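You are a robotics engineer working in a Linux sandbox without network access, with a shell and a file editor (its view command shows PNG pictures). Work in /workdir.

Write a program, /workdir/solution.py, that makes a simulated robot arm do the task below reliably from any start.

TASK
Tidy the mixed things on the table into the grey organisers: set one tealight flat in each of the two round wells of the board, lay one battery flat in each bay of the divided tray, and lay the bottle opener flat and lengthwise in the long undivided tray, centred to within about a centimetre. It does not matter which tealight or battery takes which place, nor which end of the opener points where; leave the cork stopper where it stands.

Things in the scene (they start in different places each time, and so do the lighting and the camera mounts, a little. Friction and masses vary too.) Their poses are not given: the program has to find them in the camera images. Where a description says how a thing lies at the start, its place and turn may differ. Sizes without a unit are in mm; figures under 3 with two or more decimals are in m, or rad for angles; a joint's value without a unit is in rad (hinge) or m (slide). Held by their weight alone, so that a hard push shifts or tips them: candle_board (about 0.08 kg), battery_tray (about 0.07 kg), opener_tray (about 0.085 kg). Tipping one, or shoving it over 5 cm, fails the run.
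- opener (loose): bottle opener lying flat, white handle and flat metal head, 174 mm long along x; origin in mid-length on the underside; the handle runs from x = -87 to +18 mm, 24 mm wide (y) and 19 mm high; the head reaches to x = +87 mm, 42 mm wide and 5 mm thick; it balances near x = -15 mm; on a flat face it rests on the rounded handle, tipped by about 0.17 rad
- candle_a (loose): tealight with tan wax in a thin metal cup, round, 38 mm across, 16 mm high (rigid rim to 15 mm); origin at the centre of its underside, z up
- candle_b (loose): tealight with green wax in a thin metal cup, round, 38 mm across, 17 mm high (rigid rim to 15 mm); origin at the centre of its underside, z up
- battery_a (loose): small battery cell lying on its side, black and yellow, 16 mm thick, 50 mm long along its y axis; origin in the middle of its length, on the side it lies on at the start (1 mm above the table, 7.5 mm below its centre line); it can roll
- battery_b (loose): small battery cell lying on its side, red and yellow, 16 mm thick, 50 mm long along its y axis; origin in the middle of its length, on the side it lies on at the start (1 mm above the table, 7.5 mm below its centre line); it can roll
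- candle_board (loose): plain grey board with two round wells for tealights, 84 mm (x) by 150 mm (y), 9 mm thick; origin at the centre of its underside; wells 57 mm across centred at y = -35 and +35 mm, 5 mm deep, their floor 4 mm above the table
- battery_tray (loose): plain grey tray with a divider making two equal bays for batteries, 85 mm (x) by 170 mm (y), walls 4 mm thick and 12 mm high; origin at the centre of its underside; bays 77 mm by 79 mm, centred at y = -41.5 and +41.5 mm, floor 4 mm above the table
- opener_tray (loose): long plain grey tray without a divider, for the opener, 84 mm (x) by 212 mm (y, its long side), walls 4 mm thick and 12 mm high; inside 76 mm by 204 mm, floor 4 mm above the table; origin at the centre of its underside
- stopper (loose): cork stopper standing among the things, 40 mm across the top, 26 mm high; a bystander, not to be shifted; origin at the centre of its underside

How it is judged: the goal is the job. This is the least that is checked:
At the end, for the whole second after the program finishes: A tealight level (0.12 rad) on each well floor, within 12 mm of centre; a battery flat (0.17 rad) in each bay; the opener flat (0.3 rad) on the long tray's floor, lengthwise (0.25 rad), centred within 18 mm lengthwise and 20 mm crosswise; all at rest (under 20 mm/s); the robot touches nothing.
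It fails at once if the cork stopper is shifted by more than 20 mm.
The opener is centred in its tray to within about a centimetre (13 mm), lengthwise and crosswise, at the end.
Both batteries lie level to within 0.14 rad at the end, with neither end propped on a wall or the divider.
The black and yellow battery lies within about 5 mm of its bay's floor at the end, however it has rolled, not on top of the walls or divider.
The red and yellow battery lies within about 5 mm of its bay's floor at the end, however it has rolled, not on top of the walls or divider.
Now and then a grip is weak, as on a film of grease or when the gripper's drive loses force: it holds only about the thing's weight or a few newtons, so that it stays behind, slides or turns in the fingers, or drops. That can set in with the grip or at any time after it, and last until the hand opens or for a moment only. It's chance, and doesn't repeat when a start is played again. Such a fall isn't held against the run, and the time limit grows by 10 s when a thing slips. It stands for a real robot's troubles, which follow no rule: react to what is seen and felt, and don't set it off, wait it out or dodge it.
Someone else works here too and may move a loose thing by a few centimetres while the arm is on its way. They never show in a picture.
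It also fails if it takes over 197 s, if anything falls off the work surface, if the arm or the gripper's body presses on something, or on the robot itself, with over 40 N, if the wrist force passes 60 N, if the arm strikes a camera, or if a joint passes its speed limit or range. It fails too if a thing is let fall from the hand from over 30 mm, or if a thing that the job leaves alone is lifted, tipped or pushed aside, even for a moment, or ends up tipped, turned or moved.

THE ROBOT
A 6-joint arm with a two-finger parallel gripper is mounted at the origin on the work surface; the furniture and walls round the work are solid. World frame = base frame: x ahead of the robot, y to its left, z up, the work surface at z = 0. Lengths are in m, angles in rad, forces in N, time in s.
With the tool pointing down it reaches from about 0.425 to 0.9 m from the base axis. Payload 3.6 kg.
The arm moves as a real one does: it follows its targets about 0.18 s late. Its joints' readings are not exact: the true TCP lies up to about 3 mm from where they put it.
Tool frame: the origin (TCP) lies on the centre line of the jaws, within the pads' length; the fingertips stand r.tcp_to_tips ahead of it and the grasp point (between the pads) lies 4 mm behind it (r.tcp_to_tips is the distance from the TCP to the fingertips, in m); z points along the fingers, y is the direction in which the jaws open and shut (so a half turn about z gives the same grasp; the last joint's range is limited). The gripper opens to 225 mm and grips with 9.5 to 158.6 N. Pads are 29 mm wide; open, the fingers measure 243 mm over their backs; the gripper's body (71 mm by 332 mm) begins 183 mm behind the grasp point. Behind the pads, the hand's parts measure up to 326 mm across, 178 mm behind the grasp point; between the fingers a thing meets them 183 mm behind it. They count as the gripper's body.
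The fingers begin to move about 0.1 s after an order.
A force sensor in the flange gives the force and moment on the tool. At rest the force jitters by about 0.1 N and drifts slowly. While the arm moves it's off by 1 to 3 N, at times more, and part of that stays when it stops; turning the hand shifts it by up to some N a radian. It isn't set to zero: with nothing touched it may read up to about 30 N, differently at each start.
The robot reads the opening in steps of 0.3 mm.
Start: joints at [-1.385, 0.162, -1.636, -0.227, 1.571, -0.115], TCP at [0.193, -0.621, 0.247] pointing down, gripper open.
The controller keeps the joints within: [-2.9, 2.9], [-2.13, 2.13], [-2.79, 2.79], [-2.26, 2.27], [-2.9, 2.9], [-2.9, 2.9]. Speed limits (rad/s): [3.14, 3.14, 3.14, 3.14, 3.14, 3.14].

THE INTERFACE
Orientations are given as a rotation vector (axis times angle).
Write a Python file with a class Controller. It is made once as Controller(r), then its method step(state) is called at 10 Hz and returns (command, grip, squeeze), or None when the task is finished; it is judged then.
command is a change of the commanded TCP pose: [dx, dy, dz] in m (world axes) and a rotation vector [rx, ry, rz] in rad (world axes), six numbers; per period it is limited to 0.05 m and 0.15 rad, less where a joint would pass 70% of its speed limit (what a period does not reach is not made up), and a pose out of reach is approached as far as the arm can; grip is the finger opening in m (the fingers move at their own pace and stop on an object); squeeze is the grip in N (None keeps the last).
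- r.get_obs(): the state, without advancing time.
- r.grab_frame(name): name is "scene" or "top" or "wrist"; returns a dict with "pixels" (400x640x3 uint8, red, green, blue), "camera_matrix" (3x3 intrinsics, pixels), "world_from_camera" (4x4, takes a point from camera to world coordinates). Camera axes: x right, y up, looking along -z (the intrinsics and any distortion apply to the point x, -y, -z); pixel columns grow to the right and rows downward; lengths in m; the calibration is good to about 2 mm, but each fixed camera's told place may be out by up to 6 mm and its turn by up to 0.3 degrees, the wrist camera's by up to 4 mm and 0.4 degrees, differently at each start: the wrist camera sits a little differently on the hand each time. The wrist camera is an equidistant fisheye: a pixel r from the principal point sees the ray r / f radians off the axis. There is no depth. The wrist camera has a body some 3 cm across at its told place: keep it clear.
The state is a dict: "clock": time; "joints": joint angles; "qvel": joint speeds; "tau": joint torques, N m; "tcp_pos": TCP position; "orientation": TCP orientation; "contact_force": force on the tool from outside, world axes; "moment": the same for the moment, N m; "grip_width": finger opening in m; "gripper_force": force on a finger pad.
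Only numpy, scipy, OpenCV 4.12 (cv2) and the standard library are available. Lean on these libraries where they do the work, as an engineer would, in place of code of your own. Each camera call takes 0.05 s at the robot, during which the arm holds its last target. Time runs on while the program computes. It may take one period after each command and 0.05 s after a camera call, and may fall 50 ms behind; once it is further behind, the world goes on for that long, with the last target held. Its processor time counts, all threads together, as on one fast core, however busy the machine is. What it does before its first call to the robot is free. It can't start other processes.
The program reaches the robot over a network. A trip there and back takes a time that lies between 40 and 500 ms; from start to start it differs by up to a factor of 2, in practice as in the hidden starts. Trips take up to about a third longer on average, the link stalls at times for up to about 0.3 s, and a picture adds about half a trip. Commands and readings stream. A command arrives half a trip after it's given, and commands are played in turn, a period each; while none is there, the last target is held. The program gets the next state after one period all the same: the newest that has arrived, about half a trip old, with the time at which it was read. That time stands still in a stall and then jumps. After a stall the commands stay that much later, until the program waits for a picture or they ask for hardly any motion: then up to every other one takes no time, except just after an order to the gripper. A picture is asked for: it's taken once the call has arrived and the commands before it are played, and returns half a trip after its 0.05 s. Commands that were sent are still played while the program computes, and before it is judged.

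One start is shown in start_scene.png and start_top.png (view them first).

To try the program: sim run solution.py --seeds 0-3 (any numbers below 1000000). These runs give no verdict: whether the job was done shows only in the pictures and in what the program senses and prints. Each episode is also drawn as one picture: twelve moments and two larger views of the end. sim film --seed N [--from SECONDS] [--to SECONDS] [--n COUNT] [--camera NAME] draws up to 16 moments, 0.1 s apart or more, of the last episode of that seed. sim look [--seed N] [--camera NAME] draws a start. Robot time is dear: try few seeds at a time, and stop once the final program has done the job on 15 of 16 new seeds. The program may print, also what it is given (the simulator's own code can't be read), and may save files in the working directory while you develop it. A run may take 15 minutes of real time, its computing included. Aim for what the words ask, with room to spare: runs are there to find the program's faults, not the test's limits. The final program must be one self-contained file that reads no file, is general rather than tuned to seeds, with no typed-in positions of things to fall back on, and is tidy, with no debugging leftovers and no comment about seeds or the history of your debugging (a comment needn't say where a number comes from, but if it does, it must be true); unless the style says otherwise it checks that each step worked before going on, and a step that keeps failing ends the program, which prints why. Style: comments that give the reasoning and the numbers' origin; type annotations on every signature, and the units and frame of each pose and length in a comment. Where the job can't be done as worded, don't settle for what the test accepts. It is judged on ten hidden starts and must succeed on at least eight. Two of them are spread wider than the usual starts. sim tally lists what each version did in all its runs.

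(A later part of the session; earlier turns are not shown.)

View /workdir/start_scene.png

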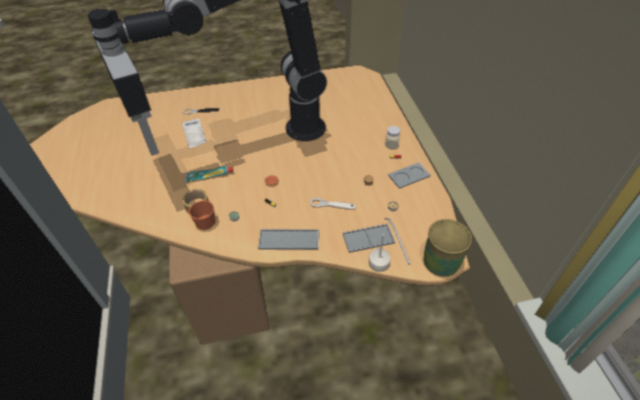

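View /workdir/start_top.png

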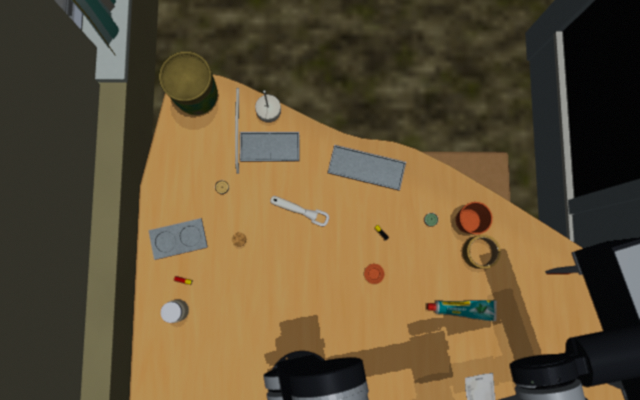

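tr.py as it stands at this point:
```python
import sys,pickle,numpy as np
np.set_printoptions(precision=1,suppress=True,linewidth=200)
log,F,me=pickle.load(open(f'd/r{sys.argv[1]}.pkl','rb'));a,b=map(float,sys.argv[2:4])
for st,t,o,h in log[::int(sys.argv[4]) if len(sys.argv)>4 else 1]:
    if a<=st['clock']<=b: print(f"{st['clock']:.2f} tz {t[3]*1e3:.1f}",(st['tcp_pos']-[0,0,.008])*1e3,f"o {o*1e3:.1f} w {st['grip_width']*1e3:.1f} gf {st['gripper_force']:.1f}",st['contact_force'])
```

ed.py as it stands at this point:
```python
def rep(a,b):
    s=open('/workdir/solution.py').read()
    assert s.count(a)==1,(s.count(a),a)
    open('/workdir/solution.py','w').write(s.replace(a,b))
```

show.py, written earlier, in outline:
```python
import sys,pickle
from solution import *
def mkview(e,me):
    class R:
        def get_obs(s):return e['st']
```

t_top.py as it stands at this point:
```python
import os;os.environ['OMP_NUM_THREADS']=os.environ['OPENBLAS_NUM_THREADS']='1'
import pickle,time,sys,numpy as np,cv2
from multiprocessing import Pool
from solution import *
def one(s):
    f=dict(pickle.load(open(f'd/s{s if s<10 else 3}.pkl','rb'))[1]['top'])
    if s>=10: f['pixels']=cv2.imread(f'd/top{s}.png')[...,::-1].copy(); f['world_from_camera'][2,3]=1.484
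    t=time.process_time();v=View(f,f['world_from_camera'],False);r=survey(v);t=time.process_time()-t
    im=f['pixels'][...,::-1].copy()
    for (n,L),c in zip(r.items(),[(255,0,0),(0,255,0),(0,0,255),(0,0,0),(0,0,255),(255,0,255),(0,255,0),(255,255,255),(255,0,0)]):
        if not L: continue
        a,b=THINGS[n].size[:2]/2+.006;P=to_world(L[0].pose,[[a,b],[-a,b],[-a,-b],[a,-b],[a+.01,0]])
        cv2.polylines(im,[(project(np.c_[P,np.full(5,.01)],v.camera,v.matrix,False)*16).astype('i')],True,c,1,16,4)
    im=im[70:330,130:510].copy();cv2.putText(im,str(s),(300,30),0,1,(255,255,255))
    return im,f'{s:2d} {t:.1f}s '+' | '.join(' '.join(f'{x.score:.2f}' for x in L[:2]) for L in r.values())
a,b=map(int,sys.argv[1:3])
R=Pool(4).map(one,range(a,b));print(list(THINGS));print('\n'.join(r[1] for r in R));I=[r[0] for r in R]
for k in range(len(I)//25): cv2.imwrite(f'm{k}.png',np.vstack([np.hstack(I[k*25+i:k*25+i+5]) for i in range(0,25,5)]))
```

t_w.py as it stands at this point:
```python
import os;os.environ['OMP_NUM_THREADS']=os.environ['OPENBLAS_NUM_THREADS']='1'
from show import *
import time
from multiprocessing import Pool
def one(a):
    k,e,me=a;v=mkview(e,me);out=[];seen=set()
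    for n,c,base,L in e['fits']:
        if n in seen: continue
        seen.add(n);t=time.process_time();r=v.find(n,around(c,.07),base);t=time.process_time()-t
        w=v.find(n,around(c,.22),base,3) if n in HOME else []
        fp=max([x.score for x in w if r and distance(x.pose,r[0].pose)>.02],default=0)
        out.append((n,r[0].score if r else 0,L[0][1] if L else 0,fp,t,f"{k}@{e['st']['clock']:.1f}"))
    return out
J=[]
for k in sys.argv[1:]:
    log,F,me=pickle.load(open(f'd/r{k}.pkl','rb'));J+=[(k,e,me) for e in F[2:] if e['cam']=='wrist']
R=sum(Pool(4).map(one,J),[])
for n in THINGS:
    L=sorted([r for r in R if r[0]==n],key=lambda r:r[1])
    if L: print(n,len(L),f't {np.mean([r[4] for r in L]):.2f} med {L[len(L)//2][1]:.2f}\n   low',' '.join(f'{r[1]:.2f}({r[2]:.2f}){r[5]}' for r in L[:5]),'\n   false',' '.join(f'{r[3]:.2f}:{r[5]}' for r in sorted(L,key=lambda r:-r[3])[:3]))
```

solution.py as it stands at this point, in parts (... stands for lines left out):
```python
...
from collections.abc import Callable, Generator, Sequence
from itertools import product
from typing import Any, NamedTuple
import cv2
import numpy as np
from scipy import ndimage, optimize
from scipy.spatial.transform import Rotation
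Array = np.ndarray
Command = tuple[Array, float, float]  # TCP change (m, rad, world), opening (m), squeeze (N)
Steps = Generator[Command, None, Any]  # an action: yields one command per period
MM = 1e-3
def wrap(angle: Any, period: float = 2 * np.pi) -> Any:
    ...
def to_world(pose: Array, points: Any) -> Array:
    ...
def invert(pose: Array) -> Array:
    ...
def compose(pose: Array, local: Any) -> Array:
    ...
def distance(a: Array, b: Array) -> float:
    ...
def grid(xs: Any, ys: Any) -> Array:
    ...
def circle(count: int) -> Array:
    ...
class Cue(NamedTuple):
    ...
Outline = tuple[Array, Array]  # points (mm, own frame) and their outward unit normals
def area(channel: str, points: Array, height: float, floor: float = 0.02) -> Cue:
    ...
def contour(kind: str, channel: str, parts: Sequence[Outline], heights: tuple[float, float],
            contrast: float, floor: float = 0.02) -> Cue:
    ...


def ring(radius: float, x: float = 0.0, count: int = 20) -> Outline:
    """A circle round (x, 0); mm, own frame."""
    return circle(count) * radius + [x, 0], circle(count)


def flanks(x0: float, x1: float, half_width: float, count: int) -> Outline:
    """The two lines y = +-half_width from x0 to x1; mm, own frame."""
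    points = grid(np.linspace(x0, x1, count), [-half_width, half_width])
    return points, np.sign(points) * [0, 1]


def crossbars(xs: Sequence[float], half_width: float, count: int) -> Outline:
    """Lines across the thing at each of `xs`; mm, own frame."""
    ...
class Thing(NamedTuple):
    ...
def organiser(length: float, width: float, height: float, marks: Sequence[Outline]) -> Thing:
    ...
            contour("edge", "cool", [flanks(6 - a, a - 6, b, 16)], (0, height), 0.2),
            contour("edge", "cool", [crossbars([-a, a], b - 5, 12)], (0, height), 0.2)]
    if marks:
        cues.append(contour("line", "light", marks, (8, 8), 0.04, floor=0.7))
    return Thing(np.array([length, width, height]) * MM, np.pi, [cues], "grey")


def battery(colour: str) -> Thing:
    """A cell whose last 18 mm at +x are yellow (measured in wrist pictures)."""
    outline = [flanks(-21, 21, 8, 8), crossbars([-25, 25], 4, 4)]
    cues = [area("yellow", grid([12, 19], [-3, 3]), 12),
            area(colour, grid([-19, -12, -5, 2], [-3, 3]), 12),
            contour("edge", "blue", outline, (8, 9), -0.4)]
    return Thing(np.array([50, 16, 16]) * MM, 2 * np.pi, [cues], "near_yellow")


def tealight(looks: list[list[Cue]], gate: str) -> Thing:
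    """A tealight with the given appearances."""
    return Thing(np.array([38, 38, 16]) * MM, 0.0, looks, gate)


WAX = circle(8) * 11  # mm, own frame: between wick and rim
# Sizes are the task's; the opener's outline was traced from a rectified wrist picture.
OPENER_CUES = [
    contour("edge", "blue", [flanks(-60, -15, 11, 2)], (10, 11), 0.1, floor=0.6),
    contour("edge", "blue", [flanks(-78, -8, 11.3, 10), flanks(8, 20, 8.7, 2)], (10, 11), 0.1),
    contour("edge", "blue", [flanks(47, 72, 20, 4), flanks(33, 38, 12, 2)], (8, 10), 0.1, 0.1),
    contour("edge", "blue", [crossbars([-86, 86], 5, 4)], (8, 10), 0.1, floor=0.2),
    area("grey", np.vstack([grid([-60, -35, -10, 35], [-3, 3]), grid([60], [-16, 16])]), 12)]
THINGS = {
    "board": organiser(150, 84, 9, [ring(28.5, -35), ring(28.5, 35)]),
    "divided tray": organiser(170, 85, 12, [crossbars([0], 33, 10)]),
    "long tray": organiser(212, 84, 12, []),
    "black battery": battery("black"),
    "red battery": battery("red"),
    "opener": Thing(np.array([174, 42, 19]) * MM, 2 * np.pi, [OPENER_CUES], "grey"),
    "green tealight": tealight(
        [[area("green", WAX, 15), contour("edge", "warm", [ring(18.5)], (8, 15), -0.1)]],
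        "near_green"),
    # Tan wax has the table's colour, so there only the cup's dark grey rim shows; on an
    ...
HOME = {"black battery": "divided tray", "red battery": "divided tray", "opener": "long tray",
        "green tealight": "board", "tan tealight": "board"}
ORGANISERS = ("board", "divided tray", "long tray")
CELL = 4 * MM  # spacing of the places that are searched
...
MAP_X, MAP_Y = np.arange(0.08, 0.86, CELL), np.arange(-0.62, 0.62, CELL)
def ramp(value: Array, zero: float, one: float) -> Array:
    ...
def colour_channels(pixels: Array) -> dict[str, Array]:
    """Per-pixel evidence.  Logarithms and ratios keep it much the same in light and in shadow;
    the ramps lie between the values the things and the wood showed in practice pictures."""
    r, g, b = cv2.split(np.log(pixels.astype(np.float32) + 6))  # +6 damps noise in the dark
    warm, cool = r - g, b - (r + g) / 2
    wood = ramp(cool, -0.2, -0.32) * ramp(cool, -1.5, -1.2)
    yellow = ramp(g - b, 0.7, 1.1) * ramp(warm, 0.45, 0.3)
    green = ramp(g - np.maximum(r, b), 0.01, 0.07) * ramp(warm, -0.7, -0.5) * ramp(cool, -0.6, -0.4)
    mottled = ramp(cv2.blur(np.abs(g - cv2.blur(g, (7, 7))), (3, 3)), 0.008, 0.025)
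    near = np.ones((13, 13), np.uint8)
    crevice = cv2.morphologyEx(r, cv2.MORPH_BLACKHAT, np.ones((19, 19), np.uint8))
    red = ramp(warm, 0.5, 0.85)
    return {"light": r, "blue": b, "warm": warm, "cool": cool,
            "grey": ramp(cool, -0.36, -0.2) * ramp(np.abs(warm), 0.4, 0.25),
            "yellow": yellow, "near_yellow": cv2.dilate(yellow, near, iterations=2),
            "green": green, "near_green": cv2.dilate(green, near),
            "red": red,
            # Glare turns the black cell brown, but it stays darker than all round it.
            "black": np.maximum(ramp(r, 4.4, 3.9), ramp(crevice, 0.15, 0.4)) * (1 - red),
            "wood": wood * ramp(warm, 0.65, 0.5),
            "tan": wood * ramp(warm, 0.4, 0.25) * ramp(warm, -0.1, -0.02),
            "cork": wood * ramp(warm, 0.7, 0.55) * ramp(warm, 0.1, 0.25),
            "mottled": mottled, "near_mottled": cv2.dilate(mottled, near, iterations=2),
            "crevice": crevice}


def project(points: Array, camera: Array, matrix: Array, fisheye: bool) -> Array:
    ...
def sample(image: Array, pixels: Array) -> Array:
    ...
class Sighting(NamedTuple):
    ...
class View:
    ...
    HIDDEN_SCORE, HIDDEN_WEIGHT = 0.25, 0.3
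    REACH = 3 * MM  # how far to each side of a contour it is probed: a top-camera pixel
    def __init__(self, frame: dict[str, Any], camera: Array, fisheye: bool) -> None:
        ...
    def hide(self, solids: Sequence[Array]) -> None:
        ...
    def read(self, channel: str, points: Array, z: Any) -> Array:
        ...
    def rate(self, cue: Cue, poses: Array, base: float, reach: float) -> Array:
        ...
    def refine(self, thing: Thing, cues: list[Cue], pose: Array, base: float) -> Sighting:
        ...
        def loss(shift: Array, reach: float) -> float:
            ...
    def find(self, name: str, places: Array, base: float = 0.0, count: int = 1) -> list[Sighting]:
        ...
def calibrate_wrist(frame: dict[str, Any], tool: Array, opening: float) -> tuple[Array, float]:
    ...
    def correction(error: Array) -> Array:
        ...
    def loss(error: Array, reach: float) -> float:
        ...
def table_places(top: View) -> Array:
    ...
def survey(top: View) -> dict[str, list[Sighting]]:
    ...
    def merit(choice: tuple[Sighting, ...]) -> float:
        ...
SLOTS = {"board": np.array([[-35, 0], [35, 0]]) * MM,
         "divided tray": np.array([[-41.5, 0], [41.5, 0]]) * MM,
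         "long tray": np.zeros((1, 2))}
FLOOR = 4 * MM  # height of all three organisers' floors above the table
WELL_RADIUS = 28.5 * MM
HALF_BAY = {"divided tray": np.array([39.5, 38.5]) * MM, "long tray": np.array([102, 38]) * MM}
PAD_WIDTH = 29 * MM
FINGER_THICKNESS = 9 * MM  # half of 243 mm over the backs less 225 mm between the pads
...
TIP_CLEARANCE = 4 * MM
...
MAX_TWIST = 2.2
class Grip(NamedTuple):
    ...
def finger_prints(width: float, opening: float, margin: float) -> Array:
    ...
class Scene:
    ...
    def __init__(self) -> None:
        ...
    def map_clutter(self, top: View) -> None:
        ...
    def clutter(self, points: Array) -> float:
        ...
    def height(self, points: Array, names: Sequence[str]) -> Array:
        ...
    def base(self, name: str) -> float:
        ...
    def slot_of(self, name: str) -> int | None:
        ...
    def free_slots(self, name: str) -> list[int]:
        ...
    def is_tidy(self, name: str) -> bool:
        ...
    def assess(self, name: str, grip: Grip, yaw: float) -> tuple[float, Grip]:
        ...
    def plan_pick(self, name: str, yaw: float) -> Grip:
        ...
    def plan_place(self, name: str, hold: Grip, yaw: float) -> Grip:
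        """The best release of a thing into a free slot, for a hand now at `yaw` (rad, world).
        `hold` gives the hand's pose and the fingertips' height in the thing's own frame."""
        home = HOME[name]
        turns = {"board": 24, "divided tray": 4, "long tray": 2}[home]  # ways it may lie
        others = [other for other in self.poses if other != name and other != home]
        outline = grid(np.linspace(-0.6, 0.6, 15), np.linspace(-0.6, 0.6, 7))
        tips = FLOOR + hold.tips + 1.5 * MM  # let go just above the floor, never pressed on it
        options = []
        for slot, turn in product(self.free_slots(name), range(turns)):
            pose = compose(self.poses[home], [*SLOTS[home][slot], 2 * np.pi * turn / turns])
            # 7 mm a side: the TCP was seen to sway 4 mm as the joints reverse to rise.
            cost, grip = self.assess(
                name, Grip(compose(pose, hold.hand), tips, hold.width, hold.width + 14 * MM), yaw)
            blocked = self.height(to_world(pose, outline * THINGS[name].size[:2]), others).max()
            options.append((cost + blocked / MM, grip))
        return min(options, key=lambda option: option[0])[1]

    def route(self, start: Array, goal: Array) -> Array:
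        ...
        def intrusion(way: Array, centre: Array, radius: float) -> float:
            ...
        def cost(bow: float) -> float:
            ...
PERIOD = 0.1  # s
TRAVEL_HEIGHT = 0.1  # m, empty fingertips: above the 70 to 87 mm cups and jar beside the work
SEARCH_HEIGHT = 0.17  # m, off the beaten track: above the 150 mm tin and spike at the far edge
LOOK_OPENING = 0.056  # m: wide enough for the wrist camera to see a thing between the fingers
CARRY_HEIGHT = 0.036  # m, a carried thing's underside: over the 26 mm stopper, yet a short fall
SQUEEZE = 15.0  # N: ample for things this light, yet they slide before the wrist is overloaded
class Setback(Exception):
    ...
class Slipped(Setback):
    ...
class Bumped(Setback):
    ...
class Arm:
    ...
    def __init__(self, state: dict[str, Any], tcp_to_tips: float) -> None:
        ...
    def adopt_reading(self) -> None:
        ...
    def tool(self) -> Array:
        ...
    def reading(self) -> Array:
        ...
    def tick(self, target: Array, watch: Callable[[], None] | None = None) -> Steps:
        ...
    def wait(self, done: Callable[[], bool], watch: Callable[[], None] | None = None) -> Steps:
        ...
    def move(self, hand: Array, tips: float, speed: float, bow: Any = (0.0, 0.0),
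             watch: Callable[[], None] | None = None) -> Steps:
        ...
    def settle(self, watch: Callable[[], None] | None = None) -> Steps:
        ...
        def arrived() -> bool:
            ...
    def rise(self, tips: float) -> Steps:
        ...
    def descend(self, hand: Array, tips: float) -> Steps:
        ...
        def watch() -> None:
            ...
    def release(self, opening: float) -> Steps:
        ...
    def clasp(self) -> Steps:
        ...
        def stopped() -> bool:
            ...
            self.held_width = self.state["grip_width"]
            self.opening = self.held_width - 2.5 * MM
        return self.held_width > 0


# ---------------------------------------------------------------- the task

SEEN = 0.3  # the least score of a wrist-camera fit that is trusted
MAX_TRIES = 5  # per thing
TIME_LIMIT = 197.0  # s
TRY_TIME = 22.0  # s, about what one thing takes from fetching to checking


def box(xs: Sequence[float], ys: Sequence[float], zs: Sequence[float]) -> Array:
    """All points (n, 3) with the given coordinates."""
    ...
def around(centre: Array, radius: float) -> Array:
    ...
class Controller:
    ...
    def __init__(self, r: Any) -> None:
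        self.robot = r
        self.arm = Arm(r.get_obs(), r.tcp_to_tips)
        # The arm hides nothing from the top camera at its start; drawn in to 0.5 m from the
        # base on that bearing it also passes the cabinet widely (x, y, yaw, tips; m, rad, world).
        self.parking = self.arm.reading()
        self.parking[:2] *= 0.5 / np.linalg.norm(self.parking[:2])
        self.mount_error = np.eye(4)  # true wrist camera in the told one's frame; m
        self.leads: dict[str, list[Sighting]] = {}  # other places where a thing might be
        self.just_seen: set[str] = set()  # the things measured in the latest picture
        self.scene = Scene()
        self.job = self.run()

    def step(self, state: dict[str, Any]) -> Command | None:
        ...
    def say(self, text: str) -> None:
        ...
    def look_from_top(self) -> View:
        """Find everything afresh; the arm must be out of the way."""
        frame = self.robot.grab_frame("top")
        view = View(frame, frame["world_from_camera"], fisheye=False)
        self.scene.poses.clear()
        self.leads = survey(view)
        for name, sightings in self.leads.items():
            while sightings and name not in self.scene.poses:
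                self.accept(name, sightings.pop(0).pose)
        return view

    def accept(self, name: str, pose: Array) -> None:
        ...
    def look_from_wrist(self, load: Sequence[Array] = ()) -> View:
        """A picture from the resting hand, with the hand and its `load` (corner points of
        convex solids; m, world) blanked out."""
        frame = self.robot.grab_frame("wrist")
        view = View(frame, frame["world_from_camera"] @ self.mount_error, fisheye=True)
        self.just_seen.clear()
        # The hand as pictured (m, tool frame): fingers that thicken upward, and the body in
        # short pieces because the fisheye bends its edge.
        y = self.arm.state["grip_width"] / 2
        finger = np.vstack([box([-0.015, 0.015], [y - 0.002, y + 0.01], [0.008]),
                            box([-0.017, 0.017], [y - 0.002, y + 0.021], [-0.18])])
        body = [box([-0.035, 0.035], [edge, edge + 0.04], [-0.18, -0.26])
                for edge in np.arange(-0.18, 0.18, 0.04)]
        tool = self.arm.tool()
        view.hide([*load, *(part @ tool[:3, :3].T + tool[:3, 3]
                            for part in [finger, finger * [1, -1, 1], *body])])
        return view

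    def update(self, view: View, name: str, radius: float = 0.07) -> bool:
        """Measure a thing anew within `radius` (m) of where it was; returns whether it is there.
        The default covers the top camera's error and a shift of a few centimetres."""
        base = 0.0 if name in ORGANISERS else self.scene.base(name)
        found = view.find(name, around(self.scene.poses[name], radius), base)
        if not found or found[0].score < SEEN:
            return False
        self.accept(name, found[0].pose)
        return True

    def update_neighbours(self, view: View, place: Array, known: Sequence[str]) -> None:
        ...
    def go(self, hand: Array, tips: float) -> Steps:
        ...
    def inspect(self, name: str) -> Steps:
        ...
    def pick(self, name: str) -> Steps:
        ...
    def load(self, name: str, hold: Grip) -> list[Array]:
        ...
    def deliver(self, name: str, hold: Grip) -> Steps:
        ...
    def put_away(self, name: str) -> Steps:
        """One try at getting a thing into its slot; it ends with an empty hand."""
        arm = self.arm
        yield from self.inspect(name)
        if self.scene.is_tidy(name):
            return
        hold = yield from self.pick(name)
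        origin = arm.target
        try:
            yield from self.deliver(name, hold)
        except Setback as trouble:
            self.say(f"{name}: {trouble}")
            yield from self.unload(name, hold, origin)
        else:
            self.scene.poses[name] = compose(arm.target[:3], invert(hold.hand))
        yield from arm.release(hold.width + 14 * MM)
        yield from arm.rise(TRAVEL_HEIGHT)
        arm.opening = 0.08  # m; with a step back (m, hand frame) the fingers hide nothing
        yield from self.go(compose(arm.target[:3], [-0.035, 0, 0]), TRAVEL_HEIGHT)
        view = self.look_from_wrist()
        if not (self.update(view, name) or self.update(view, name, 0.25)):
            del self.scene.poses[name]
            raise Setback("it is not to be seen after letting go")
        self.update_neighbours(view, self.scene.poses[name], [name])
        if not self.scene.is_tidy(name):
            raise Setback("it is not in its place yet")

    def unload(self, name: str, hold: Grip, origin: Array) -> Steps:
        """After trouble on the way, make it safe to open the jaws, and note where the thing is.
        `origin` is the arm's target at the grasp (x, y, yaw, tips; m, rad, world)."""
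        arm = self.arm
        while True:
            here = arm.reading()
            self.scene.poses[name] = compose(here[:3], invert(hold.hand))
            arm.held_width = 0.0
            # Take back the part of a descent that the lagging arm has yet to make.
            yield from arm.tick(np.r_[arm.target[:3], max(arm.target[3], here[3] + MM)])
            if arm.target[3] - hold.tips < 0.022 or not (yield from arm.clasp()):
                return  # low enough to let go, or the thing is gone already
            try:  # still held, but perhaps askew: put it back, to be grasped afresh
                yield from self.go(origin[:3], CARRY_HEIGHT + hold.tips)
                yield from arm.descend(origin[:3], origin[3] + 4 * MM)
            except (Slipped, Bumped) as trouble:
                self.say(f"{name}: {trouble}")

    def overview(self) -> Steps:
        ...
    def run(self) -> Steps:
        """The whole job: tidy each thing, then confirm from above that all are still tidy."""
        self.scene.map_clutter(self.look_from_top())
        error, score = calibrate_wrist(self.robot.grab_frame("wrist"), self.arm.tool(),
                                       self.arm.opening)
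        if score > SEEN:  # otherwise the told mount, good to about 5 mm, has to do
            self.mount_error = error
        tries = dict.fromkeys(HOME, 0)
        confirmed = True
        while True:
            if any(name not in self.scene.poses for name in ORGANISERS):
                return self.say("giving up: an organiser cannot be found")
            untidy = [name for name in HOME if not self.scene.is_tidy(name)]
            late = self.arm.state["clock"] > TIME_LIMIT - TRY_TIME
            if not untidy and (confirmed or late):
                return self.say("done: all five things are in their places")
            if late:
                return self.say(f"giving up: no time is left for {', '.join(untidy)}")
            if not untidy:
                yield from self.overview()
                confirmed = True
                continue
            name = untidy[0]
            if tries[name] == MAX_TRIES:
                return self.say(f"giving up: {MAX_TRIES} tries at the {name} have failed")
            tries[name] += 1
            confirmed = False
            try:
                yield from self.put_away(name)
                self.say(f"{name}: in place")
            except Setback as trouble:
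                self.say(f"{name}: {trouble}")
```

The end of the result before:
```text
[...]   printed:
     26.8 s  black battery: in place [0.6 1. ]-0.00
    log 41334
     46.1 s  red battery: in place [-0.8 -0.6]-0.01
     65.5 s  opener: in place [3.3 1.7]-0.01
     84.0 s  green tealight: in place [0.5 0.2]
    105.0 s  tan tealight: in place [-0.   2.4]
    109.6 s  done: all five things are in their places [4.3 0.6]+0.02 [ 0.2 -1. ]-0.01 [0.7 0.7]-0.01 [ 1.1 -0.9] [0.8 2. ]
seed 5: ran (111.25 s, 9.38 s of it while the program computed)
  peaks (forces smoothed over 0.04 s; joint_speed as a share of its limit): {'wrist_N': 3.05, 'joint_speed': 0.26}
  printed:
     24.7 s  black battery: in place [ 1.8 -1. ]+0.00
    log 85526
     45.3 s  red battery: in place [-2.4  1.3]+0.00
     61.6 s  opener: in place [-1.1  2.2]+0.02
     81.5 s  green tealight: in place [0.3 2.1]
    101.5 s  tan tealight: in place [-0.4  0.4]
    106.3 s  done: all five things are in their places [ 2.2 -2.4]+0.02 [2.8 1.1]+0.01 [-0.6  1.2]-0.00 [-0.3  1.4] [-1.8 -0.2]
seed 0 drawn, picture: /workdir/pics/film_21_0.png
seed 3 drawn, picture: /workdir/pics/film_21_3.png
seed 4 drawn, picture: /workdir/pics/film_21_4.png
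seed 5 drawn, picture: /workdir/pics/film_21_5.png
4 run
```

```bash
cd /workdir; python3 show.py 34656@60-89 34656@177.9 41334@65.5 21671@38.6 | cut -c1-900; python3 tr.py 21671 32 36.5
```

View /workdir/m.png

```text
60.8 opener 0.16 576.2,257.9,4.74 [0.75 0.54 0.5  0.78 1.  ]; opener 0.16 576.2,257.9,4.74 [0.75 0.54 0.5  0.78 1.  ]; 
67.8 board 0.79 660.1,6.4,1.61 [1.   0.9  0.89 0.82]; divided tray 0.75 622.6,-191.1,1.40 [1.   0.89 0.86 0.79]; long tray 0.86 575.2,257.2,1.59 [1.   0.87 0.91]; black battery 0.95 615.8,-237.8,1.40 [1.   1.   0.89]; red battery 0.93 630.8,-151.9,2.99 [0.99 1.   0.87]; opener 0.39 595.8,-188.1,4.64 [0.81 0.51 0.81 0.91 1.  ]; green tealight 0.85 664.6,200.0,0.00 [0.95 0.82]; tan tealight 0.52 397.1,-111.2,0.00 [0.6  1.   0.46 0.98]; stopper 0.82 343.8,192.1,0.00 [1.   1.   0.88 0.81]; 
75.4 opener 0.16 592.7,-182.1,4.61 [0.76 0.35 0.64 0.92 1.  ]; opener 0.16 592.5,-182.2,4.61 [0.76 0.36 0.62 0.93 1.  ]; 
79.2 opener 0.17 651.9,-191.2,4.53 [0.79 0.51 0.51 0.9  0.9 ]; opener 0.15 647.4,-190.7,4.46 [0.73 0.39 0.57 0.9  1.  ]; 
82.2 opener 0.21 592.3,-183.5,4.65 [0.8  0.45 0.77 0.8  0.95]; opener 0.21 592.3,-183.4,4.64 [0.8  0.45 0.76 0.8  0.95]; 
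85.0 opener 0.17 650.2,-192.2,1.20 [0.74 0.43 0.77 0.79 0.87]; opener 0.19 593.0,-183.0,4.61 [0.74 0.44 0.69 0.85 1.  ]; 
88.9 opener 0.40 577.5,261.4,4.74 [0.91 0.7  0.76 0.83 1.  ]; long tray 0.70 574.9,261.6,1.60 [1.   0.8  0.87]; green tealight 0.72 664.5,204.8,0.00 [1.   0.72]; 
177.9 board 0.78 659.8,6.4,1.61 [1.   0.89 0.89 0.82]; divided tray 0.75 622.3,-191.1,1.40 [1.   0.9  0.86 0.8 ]; long tray 0.86 575.2,257.2,1.59 [1.   0.87 0.91]; black battery 0.95 615.7,-237.7,1.40 [1.   1.   0.89]; red battery 0.93 630.9,-152.0,2.99 [0.99 1.   0.87]; opener 0.39 594.3,-189.3,4.63 [0.81 0.51 0.79 0.92 1.  ]; green tealight 0.86 663.2,-28.8,0.00 [1.   0.78]; tan tealight 0.93 658.0,41.6,0.00 [1.   1.   1.   1.   0.88]; stopper 0.82 343.8,192.1,0.00 [1.   1.   0.88 0.81]; 
65.5 opener 0.43 600.2,-206.7,1.56 [0.93 0.75 0.74 0.83 1.  ]; long tray 0.73 601.9,-210.0,1.57 [1.   0.87 0.83]; 
38.6 red battery 0.92 604.4,344.2,0.63 [1.   1.   0.92]; long tray 0.34 484.7,197.1,1.33 [0.83 0.54 0.76]; 
32.05 tz 19.6 [607.5 345.   37.9] o 34.0 w 34.1 gf 0.0 [ -2.5   4.8 -20.9]
32.12 tz 14.8 [607.5 345.   36.3] o 34.0 w 34.1 gf 0.0 [ -2.6   4.6 -21.7]
32.21 tz 10.6 [607.3 344.9  34.6] o 34.0 w 34.1 gf 0.0 [ -2.6   4.3 -21.5]
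32.34 tz 7.1 [607.6 345.   31.4] o 34.0 w 34.1 gf 0.0 [ -2.3   4.1 -21.6]
32.43 tz 4.8 [607.5 345.   27.7] o 34.0 w 34.1 gf 0.0 [ -2.9   3.8 -21.3]
32.52 tz 4.0 [607.4 345.   23.5] o 34.0 w 34.1 gf 0.0 [ -2.6   4.4 -21.3]
32.65 tz 4.0 [607.3 344.9  17.6] o 34.0 w 34.1 gf 0.0 [ -2.3   3.7 -21.5]
32.70 tz 4.0 [607.3 344.9  15.3] o 34.0 w 34.1 gf 0.0 [ -2.1   4.7 -21.3]
32.80 tz 4.0 [607.3 344.9  11.3] o 34.0 w 34.1 gf 0.0 [ -2.7   4.2 -21.7]
32.95 tz 4.0 [607.2 344.9   6.8] o 34.0 w 34.1 gf 0.0 [ -2.5   4.3 -22.2]
33.03 tz 4.0 [607.3 344.9   5.5] o 34.0 w 34.1 gf 0.0 [ -2.7   4.4 -21.8]
33.14 tz 4.0 [607.3 345.    4.8] o 34.0 w 34.1 gf 0.0 [ -2.3   4.6 -21.8]
33.23 tz 4.0 [607.4 345.    4.7] o 0.0 w 34.1 gf 0.0 [ -2.3   4.6 -21.5]
33.33 tz 4.0 [607.4 344.9   4.6] o 0.0 w 34.1 gf 0.0 [ -2.4   4.5 -21.4]
33.45 tz 4.0 [607.4 345.    4.6] o 0.0 w 34.1 gf 0.0 [ -2.6   4.6 -21.3]
33.53 tz 4.0 [607.4 345.    4.5] o 0.0 w 34.1 gf 0.0 [ -2.5   4.4 -21.4]
33.63 tz 4.0 [607.4 344.9   4.5] o 0.0 w 30.2 gf 0.0 [ -2.7   4.8 -21.5]
33.70 tz 4.0 [607.4 344.8   4.5] o 0.0 w 22.4 gf 0.0 [ -2.4   4.7 -21.3]
33.80 tz 4.0 [607.5 344.7   4.5] o 0.0 w 16.3 gf 15.0 [ -2.4   4.5 -20.9]
33.94 tz 4.0 [607.4 344.7   4.5] o 0.0 w 16.3 gf 15.0 [ -2.7   4.6 -21. ]
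34.02 tz 4.0 [607.4 344.7   4.5] o 0.0 w 16.3 gf 15.0 [ -2.8   4.4 -21. ]
34.14 tz 6.0 [607.5 344.7   4.6] o 13.8 w 16.3 gf 15.0 [ -2.6   4.3 -20.9]
34.23 tz 11.1 [607.4 344.7   4.5] o 13.8 w 16.3 gf 15.0 [ -2.5   4.6 -20.9]
34.33 tz 18.2 [607.5 344.7   4.6] o 13.8 w 16.3 gf 15.0 [ -2.6   4.6 -21. ]
34.39 tz 25.8 [607.5 344.7   4.5] o 13.8 w 16.3 gf 15.0 [ -2.7   4.6 -20.8]
34.39 tz 32.9 [607.5 344.7   4.5] o 13.8 w 16.3 gf 15.0 [ -2.7   4.6 -20.8]
34.64 tz 38.0 [606.9 344.5   4.5] o 13.8 w 16.3 gf 15.0 [ -0.9   5.6 -19.6]
34.68 tz 40.0 [605.5 343.9   4.7] o 13.8 w 16.3 gf 15.1 [ -2.2   4.4 -21.4]
34.83 tz 40.0 [603.7 343.1  12.4] o 13.8 w 14.4 gf 0.0 [ -2.5   5.5 -22.5]
34.92 tz 40.0 [605.2 343.8  20.7] o 13.8 w 13.9 gf 0.0 [ -2.6   5.  -22.2]
35.01 tz 40.0 [606.3 344.2  27.8] o 0.0 w 13.9 gf 0.0 [ -2.2   4.3 -22.5]
35.13 tz 40.0 [607.2 344.6  35.7] o 0.0 w 13.9 gf 0.0 [ -1.8   3.4 -21.3]
35.23 tz 40.0 [607.3 344.7  38.6] o 0.0 w 13.9 gf 0.0 [ -2.6   4.1 -21.4]
35.33 tz 40.0 [607.3 344.7  39.8] o 0.0 w 13.9 gf 0.0 [ -2.8   4.1 -21.9]
35.36 tz 40.0 [607.3 344.6  39.9] o 0.0 w 13.9 gf 0.0 [ -2.7   4.2 -21.9]
35.53 tz 40.0 [607.5 344.3  40.2] o 0.0 w 2.2 gf 0.0 [ -2.7   3.9 -22.2]
35.63 tz 40.0 [607.6 344.2  40.3] o 0.0 w 0.6 gf 0.0 [ -2.7   4.1 -22.3]
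35.73 tz 40.0 [607.6 344.3  40.4] o 0.0 w 0.6 gf 0.0 [ -2.6   4.2 -22.1]
35.82 tz 40.0 [607.7 344.3  40.4] o 0.0 w 0.6 gf 0.0 [ -2.8   4.2 -22.3]
35.89 tz 40.0 [607.6 344.3  40.4] o 0.0 w 0.6 gf 0.0 [ -2.7   4.3 -22.3]
35.99 tz 40.0 [607.6 344.3  40.5] o 30.3 w 0.6 gf 0.0 [ -2.9   4.2 -22.2]
36.12 tz 40.0 [607.7 344.3  40.5] o 30.3 w 0.6 gf 0.0 [ -2.8   4.2 -22.1]
36.22 tz 40.0 [607.7 344.3  40.5] o 30.3 w 0.6 gf 0.0 [ -2.8   4.2 -22.1]
36.35 tz 40.0 [607.7 344.3  40.5] o 30.3 w 0.6 gf 0.0 [ -2.8   4.  -22.2]
36.44 tz 40.0 [607.7 344.3  40.5] o 30.3 w 3.3 gf 0.0 [ -2.6   4.  -22.3]
```

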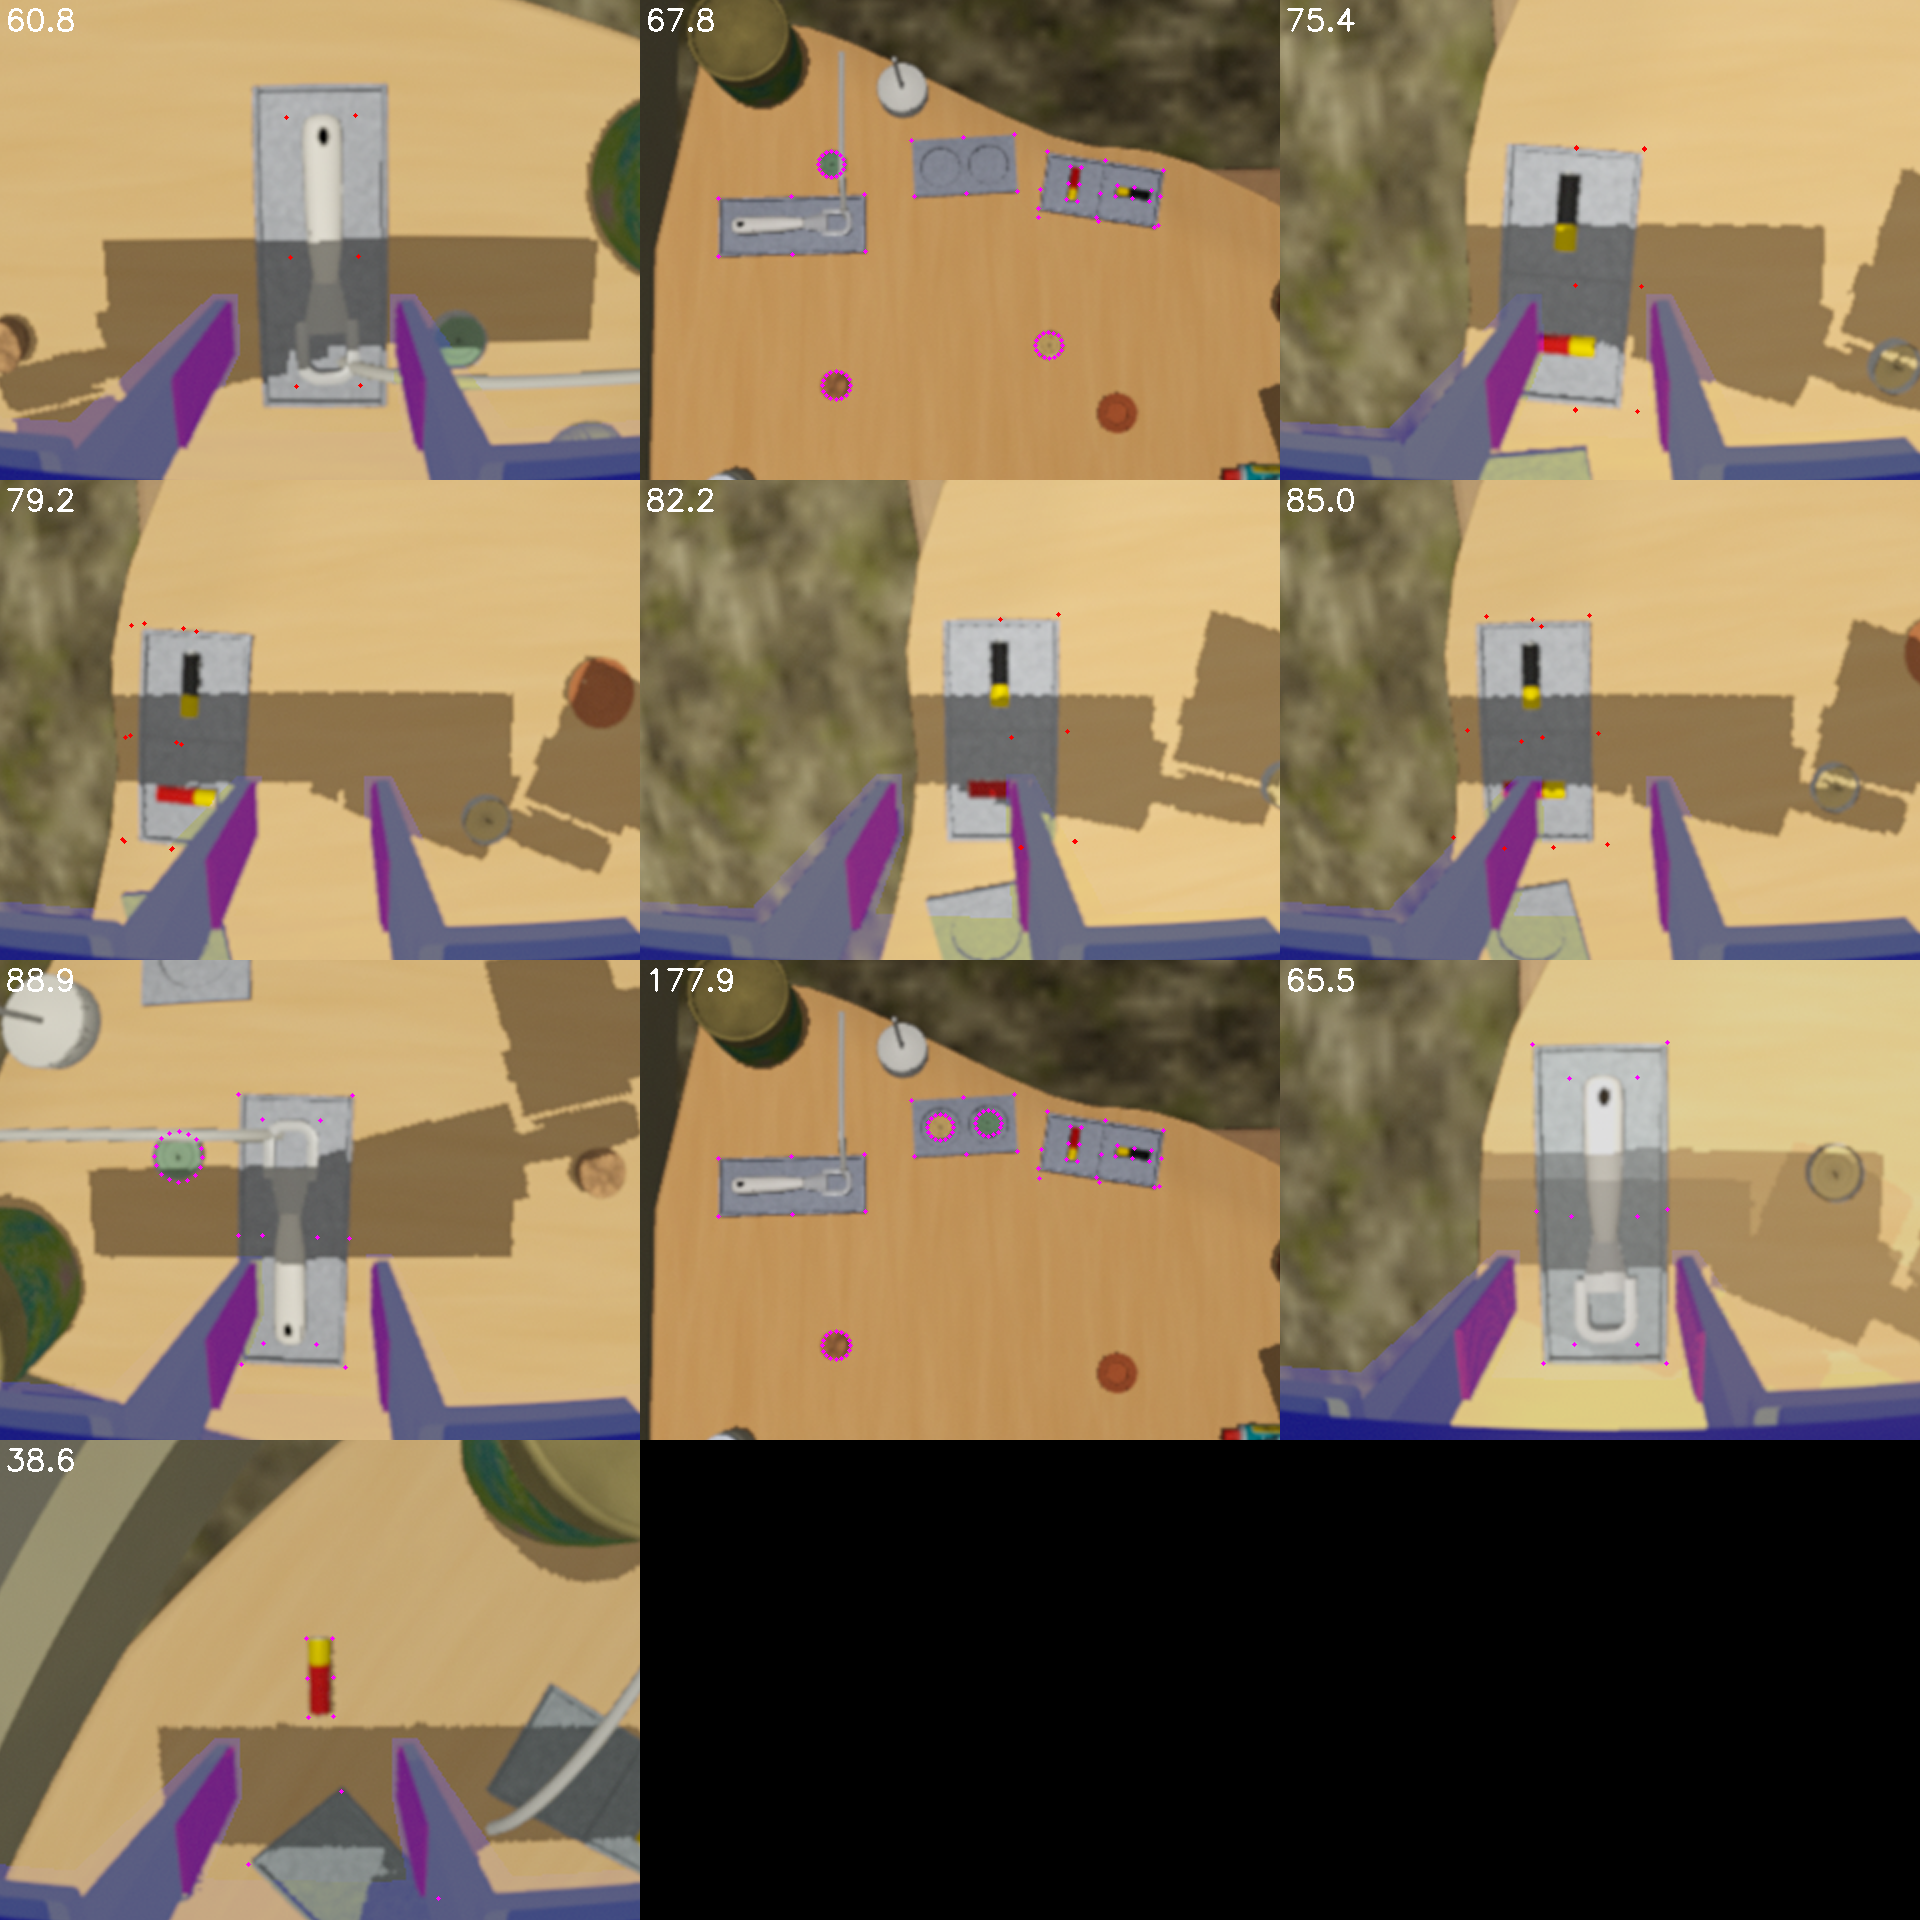

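```bash
cd /workdir; python3 - <<'E'
from ed import rep
s=open('solution.py').read()
a=s.index('OPENER_CUES = [');b=s.index('THINGS = {')
rep(s[a:b],'''# The handle's two flanks count apart, or the rim of a tray would pass for it.
OPENER_CUES = [
    contour("edge", "white", [flanks(-60, -15, 11, 2)], (10, 11), 0.03, floor=0.6),
    contour("edge", "white", [flanks(-78, -8, 11.3, 9, sides=[-1])], (10, 11), 0.06),
    contour("edge", "white", [flanks(-78, -8, 11.3, 9, sides=[1])], (10, 11), 0.06),
    contour("edge", "white", [flanks(47, 72, 20, 4), flanks(33, 38, 12, 2), flanks(8, 20, 8.7, 2)],
            (8, 10), 0.06, floor=0.1),
    contour("edge", "white", [crossbars([-86, 86], 5, 4)], (8, 10), 0.06, floor=0.2),
    area("grey", np.vstack([grid([-58, -35, -10, 35], [-3, 3]), grid([60], [-16, 16])]), 12),
    area("black", grid([-74, -70], [0]), 14, floor=0.6)]  # the hole to hang it by
''')
rep('''def flanks(x0: float, x1: float, half_width: float, count: int) -> Outline:
    """The two lines y = +-half_width from x0 to x1; mm, own frame."""
    points = grid(np.linspace(x0, x1, count), [-half_width, half_width])''','''def flanks(x0: float, x1: float, half_width: float, count: int,
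           sides: Sequence[int] = (-1, 1)) -> Outline:
    """The lines y = side * half_width from x0 to x1; mm, own frame."""
    points = grid(np.linspace(x0, x1, count), np.multiply(sides, half_width))''')
rep('"blue": b, ','"blue": b, "white": np.minimum(r, b), ')
rep('''quickly

''','''quickly
    trust: float = 0.3  # the least score at which a wrist-camera fit is believed

''')
rep('''[cues], "near_yellow")''','''[cues], "near_yellow", trust)''')
rep('def battery(colour: str)','def battery(colour: str, trust: float)')
rep('''battery("black"),''','''battery("black", 0.5),  # higher, as any yellow beside a shadow resembles it''')
rep('battery("red")','battery("red", 0.3)')
rep('''        self.scene.poses.clear()
        self.leads = survey(view)
        for name, sightings in self.leads.items():
''','''        before, self.scene.poses = self.scene.poses, {}
        self.leads = survey(view)
        for name, sightings in self.leads.items():
            if name in before:  # a fit where the thing was last seen counts double
                sightings.sort(key=lambda lead: -lead.score
                               * (2 if distance(lead.pose, before[name]) < 0.025 else 1))
''')
rep('''        self.just_seen.clear()
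''','''        self.arm.state = self.robot.get_obs()
        self.just_seen.clear()
''')
rep('''        confirmed = True
        while True:''','''        while True:''')
rep("(confirmed or late)","(self.surveyed or late)")
rep("                confirmed = True\n","")
rep("            confirmed = False\n","")
rep('''        hold = yield from self.pick(name)
''','''        self.surveyed = False
        hold = yield from self.pick(name)
''')
rep('''        self.leads = survey(view)
''','''        self.leads, self.surveyed = survey(view), True
''')
rep('''        self.scene = Scene()
''','''        self.surveyed = False  # whether nothing was handled since the last look from the top
        self.scene = Scene()
''')
rep('''        turns = {"board": 24, "divided tray": 4, "long tray": 2}[home]  # ways it may lie
''','''        # How it may lie (rad, the organiser's frame); the cells go side by side, across the tray.
        turns = {"board": np.arange(24) * np.pi / 12, "long tray": (0, np.pi),
                 "divided tray": (-np.pi / 2, np.pi / 2)}[home]
''')
rep("range(turns)):","turns):");rep("2 * np.pi * turn / turns]","turn]")
rep('''            del self.scene.poses[name]
''','')
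E
cat > t_tt.py <<'E'
import os;os.environ['OMP_NUM_THREADS']=os.environ['OPENBLAS_NUM_THREADS']='1'
from show import *
for k in sys.argv[1:]:
    log,F,me=pickle.load(open(f'd/r{k}.pkl','rb'));e=[e for e in F if e['cam']=='top'][-1]
    print(k,' | '.join(' '.join(f'{x.score:.2f}' for x in L[:2]) for L in survey(mkview(e,me)).values()))
E
K="82153 19434 21671 34656 41334 85526"; python3 t_tt.py $K; sed -i 's/for r in L\[:5\]/for r in [r for r in L if r[1]>.2][:6]/' t_w.py; python3 t_w.py $K; python3 show.py -r 34656@60.8 82153@61.3;  python3 t_top.py 0 50 | cut -d'|' -f6 | sort | head -4
```

```text
82153 0.69 | 0.83 | 0.87 | 0.94 0.73 | 0.94 | 0.94 | 0.89 0.47 | 0.91 0.05 | 0.45 0.21
19434 0.70 | 0.80 | 0.88 | 0.94 0.77 | 0.95 | 0.95 | 0.91 0.39 | 0.92 0.06 | 0.66 0.18
21671 0.75 | 0.76 | 0.88 | 0.94 0.76 | 0.94 | 0.92 | 0.83 0.41 | 0.92 0.09 | 0.72
34656 0.78 | 0.75 | 0.86 | 0.95 0.34 | 0.93 | 0.82 0.34 | 0.86 0.45 | 0.93 0.09 | 0.82
41334 0.74 | 0.77 | 0.87 | 0.94 0.57 | 0.94 | 0.89 0.30 | 0.83 0.45 | 0.92 0.13 | 0.81
85526 0.74 | 0.80 | 0.85 | 0.94 0.78 | 0.94 | 0.90 0.21 | 0.90 0.48 | 0.92 0.15 | 0.51 0.30
board 33 t 0.08 med 0.63
   low 0.42(0.42)21671@7.8 0.46(0.46)41334@69.3 0.50(0.49)19434@96.0 0.52(0.52)85526@95.9 0.53(0.53)34656@107.2 0.53(0.47)82153@147.2 
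   false 0.00:85526@28.1 0.00:21671@7.8 0.00:41334@69.3
divided tray 33 t 0.09 med 0.55
   low 0.42(0.42)85526@84.8 0.44(0.44)85526@39.1 0.44(0.41)19434@46.4 0.47(0.47)41334@20.4 0.48(0.44)82153@41.5 0.49(0.42)82153@23.9 
   false 0.00:85526@84.8 0.00:85526@39.1 0.00:19434@46.4
long tray 33 t 0.10 med 0.66
   low 0.21(0.21)21671@49.0 0.31(0.31)19434@30.5 0.34(0.34)21671@38.6 0.36(0.36)19434@96.0 0.43(0.43)34656@92.7 0.43(0.43)21671@94.8 
   false 0.00:21671@55.4 0.00:21671@27.7 0.00:21671@40.4
black battery 33 t 0.02 med 0.90
   low 0.30(0.30)85526@39.1 0.84(0.22)19434@46.4 0.86(0.49)19434@27.5 0.87(0.87)41334@9.7 0.88(0.30)19434@8.0 0.89(0.89)41334@69.3 
   false 0.50:21671@7.8 0.48:21671@9.8 0.43:82153@6.7
red battery 23 t 0.02 med 0.91
   low 0.84(0.84)19434@46.4 0.89(0.87)19434@30.5 0.89(0.89)21671@27.7 0.89(0.89)41334@30.1 0.90(0.90)21671@40.4 0.90(0.90)41334@32.2 
   false 0.20:85526@84.8 0.00:19434@46.4 0.00:19434@30.5
opener 57 t 0.15 med 0.46
   low 0.23(0.22)21671@24.6 0.26(0.16)34656@60.8 0.27(0.18)82153@101.2 0.29(0.20)21671@94.8 0.35(0.38)19434@63.6 0.46(0.40)34656@88.9 
   false 0.17:82153@41.5 0.16:82153@35.4 0.12:34656@92.7
green tealight 35 t 0.01 med 0.78
   low 0.45(0.45)41334@20.4 0.52(0.52)41334@26.8 0.59(0.59)34656@95.1 0.60(0.60)41334@71.6 0.60(0.60)41334@69.3 0.61(0.61)41334@105.0 
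   false 0.65:34656@88.9 0.43:34656@92.7 0.41:41334@99.0
tan tealight 30 t 0.04 med 0.83
   low 0.52(0.52)41334@30.1 0.63(0.63)85526@45.3 0.68(0.68)34656@110.1 0.68(0.68)19434@67.6 0.71(0.71)82153@91.5 0.74(0.74)85526@84.8 
   false 0.13:82153@114.1 0.11:82153@116.6 0.11:82153@121.7
stopper 8 t 0.02 med 0.40
   low 0.34(0.34)85526@64.8 0.35(0.36)19434@9.9 0.36(0.36)19434@63.6 0.36(0.36)82153@88.2 0.40(0.40)41334@49.2 0.50(0.50)82153@45.3 
   false 0.00:85526@64.8 0.00:19434@9.9 0.00:19434@63.6
60.8 opener 0.26 576.4,260.0,4.75 [0.93 0.76 0.74 0.61 0.81 1.   1.  ]; opener 0.26 576.4,260.0,4.75 [0.93 0.76 0.74 0.61 0.81 1.   1.  ]; 
61.3 opener 0.46 629.3,-171.2,4.51 [1.   0.92 0.94 0.56 0.98 1.   1.  ]; opener 0.46 629.3,-171.2,4.51 [1.   0.92 0.94 0.56 0.98 1.   1.  ]; 
 0.95 
 0.96 
 0.96 
 0.96
```

```bash
cd /workdir; python3 - <<'E'
from ed import rep
rep("11.3, 9, sides=[-1])], (10, 11), 0.06","10.7, 9, sides=[-1])], (10, 11), 0.05");rep("11.3, 9, sides=[1])], (10, 11), 0.06","10.7, 9, sides=[1])], (10, 11), 0.05")
rep("(8, 10), 0.06, floor=0.1)","(8, 10), 0.05, floor=0.2)")
rep('[OPENER_CUES], "grey")','[OPENER_CUES], "grey", 0.25)')
rep('''            "grey": ramp(cool, -0.36, -0.2) * ramp(np.abs(warm), 0.4, 0.25),
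''','''            "grey": grey, "ground": np.minimum(wood + grey, 1) * ramp(warm, -0.3, -0.15),
''')
rep('''    yellow = ramp''','''    grey = ramp(cool, -0.36, -0.2) * ramp(np.abs(warm), 0.4, 0.25)
    yellow = ramp''')
rep('''(8, 9), -0.4)]''','''(8, 9), -0.4),
            area("ground", grid([-20, -7, 7, 20], [-13, 13]), 4)]''')
rep('''(8, 15), -0.1)]],''','''(8, 15), -0.07),
          area("ground", circle(12) * 26, 4)]],''')
rep("found[0].score < SEEN","found[0].score < THINGS[name].trust")
rep("SEEN = 0.3  # the least score of a wrist-camera fit that is trusted\n","")
rep("score > SEEN:","score > 0.3:")
E
K="82153 19434 21671 34656 41334 85526"; python3 t_tt.py $K; python3 t_w.py $K | tail -18;  python3 t_top.py 0 50 >o.txt; for c in 4 5 6 7; do cut -d'|' -f$c o.txt| sort | head -4 | xargs;  cut -d'|' -f$c o.txt|tail -50| sort -k2 | tail -3 |xargs; done
```

```text
82153 0.69 | 0.83 | 0.87 | 0.94 0.52 | 0.94 | 0.96 | 0.94 0.47 | 0.91 0.05 | 0.45 0.21
19434 0.70 | 0.80 | 0.88 | 0.94 0.51 | 0.95 | 0.96 | 0.95 0.38 | 0.92 0.06 | 0.66 0.18
21671 0.75 | 0.76 | 0.88 | 0.94 0.50 | 0.94 | 0.94 | 0.91 0.39 | 0.92 0.09 | 0.72
34656 0.78 | 0.75 | 0.86 | 0.95 0.34 | 0.93 | 0.87 0.38 | 0.93 0.43 | 0.93 0.09 | 0.82
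41334 0.74 | 0.77 | 0.87 | 0.94 0.29 | 0.94 | 0.92 0.34 | 0.91 0.40 | 0.92 0.13 | 0.81
85526 0.74 | 0.80 | 0.85 | 0.94 0.40 | 0.94 | 0.92 0.28 | 0.95 0.46 | 0.92 0.15 | 0.51 0.30
black battery 33 t 0.02 med 0.90
   low 0.21(0.30)85526@39.1 0.83(0.72)19434@13.3 0.83(0.49)19434@27.5 0.84(0.22)19434@46.4 0.86(0.89)41334@12.9 0.87(0.90)82153@23.9 
   false 0.37:19434@46.4 0.34:21671@7.8 0.34:21671@9.8
red battery 23 t 0.02 med 0.90
   low 0.81(0.84)19434@46.4 0.87(0.90)82153@41.5 0.87(0.91)19434@32.6 0.89(0.87)19434@30.5 0.89(0.92)85526@30.1 0.89(0.89)21671@27.7 
   false 0.00:19434@46.4 0.00:82153@41.5 0.00:19434@32.6
opener 57 t 0.15 med 0.57
   low 0.23(0.26)34656@92.7 0.28(0.22)21671@24.6 0.33(0.20)21671@94.8 0.39(0.18)82153@101.2 0.42(0.16)34656@60.8 0.46(0.38)19434@63.6 
   false 0.24:85526@50.2 0.22:82153@35.4 0.22:85526@48.1
green tealight 35 t 0.01 med 0.87
   low 0.48(0.45)41334@20.4 0.57(0.52)41334@26.8 0.63(0.60)41334@71.6 0.63(0.60)41334@69.3 0.63(0.59)34656@95.1 0.67(0.63)34656@92.7 
   false 0.56:34656@88.9 0.38:34656@92.7 0.37:41334@26.8
tan tealight 30 t 0.04 med 0.83
   low 0.52(0.52)41334@30.1 0.63(0.63)85526@45.3 0.68(0.68)34656@110.1 0.68(0.68)19434@67.6 0.71(0.71)82153@91.5 0.74(0.74)85526@84.8 
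   false 0.13:82153@114.1 0.11:82153@116.6 0.11:82153@121.7
stopper 8 t 0.02 med 0.40
   low 0.34(0.34)85526@64.8 0.35(0.36)19434@9.9 0.36(0.36)19434@63.6 0.36(0.36)82153@88.2 0.40(0.40)41334@49.2 0.50(0.50)82153@45.3 
   false 0.00:85526@64.8 0.00:19434@9.9 0.00:19434@63.6
0.82 0.40 0.87 0.38 0.89 0.24 0.89 0.30
0.93 0.40 0.92 0.43 0.93 0.50
0.70 0.85 0.86 0.86
0.95 0.95 0.95
0.96 0.96 0.97 0.97
0.98 0.98 0.99
0.76 0.41 0.90 0.42 0.97 0.40 0.97 0.46
0.97 0.46 0.98 0.50 0.97 0.60
```

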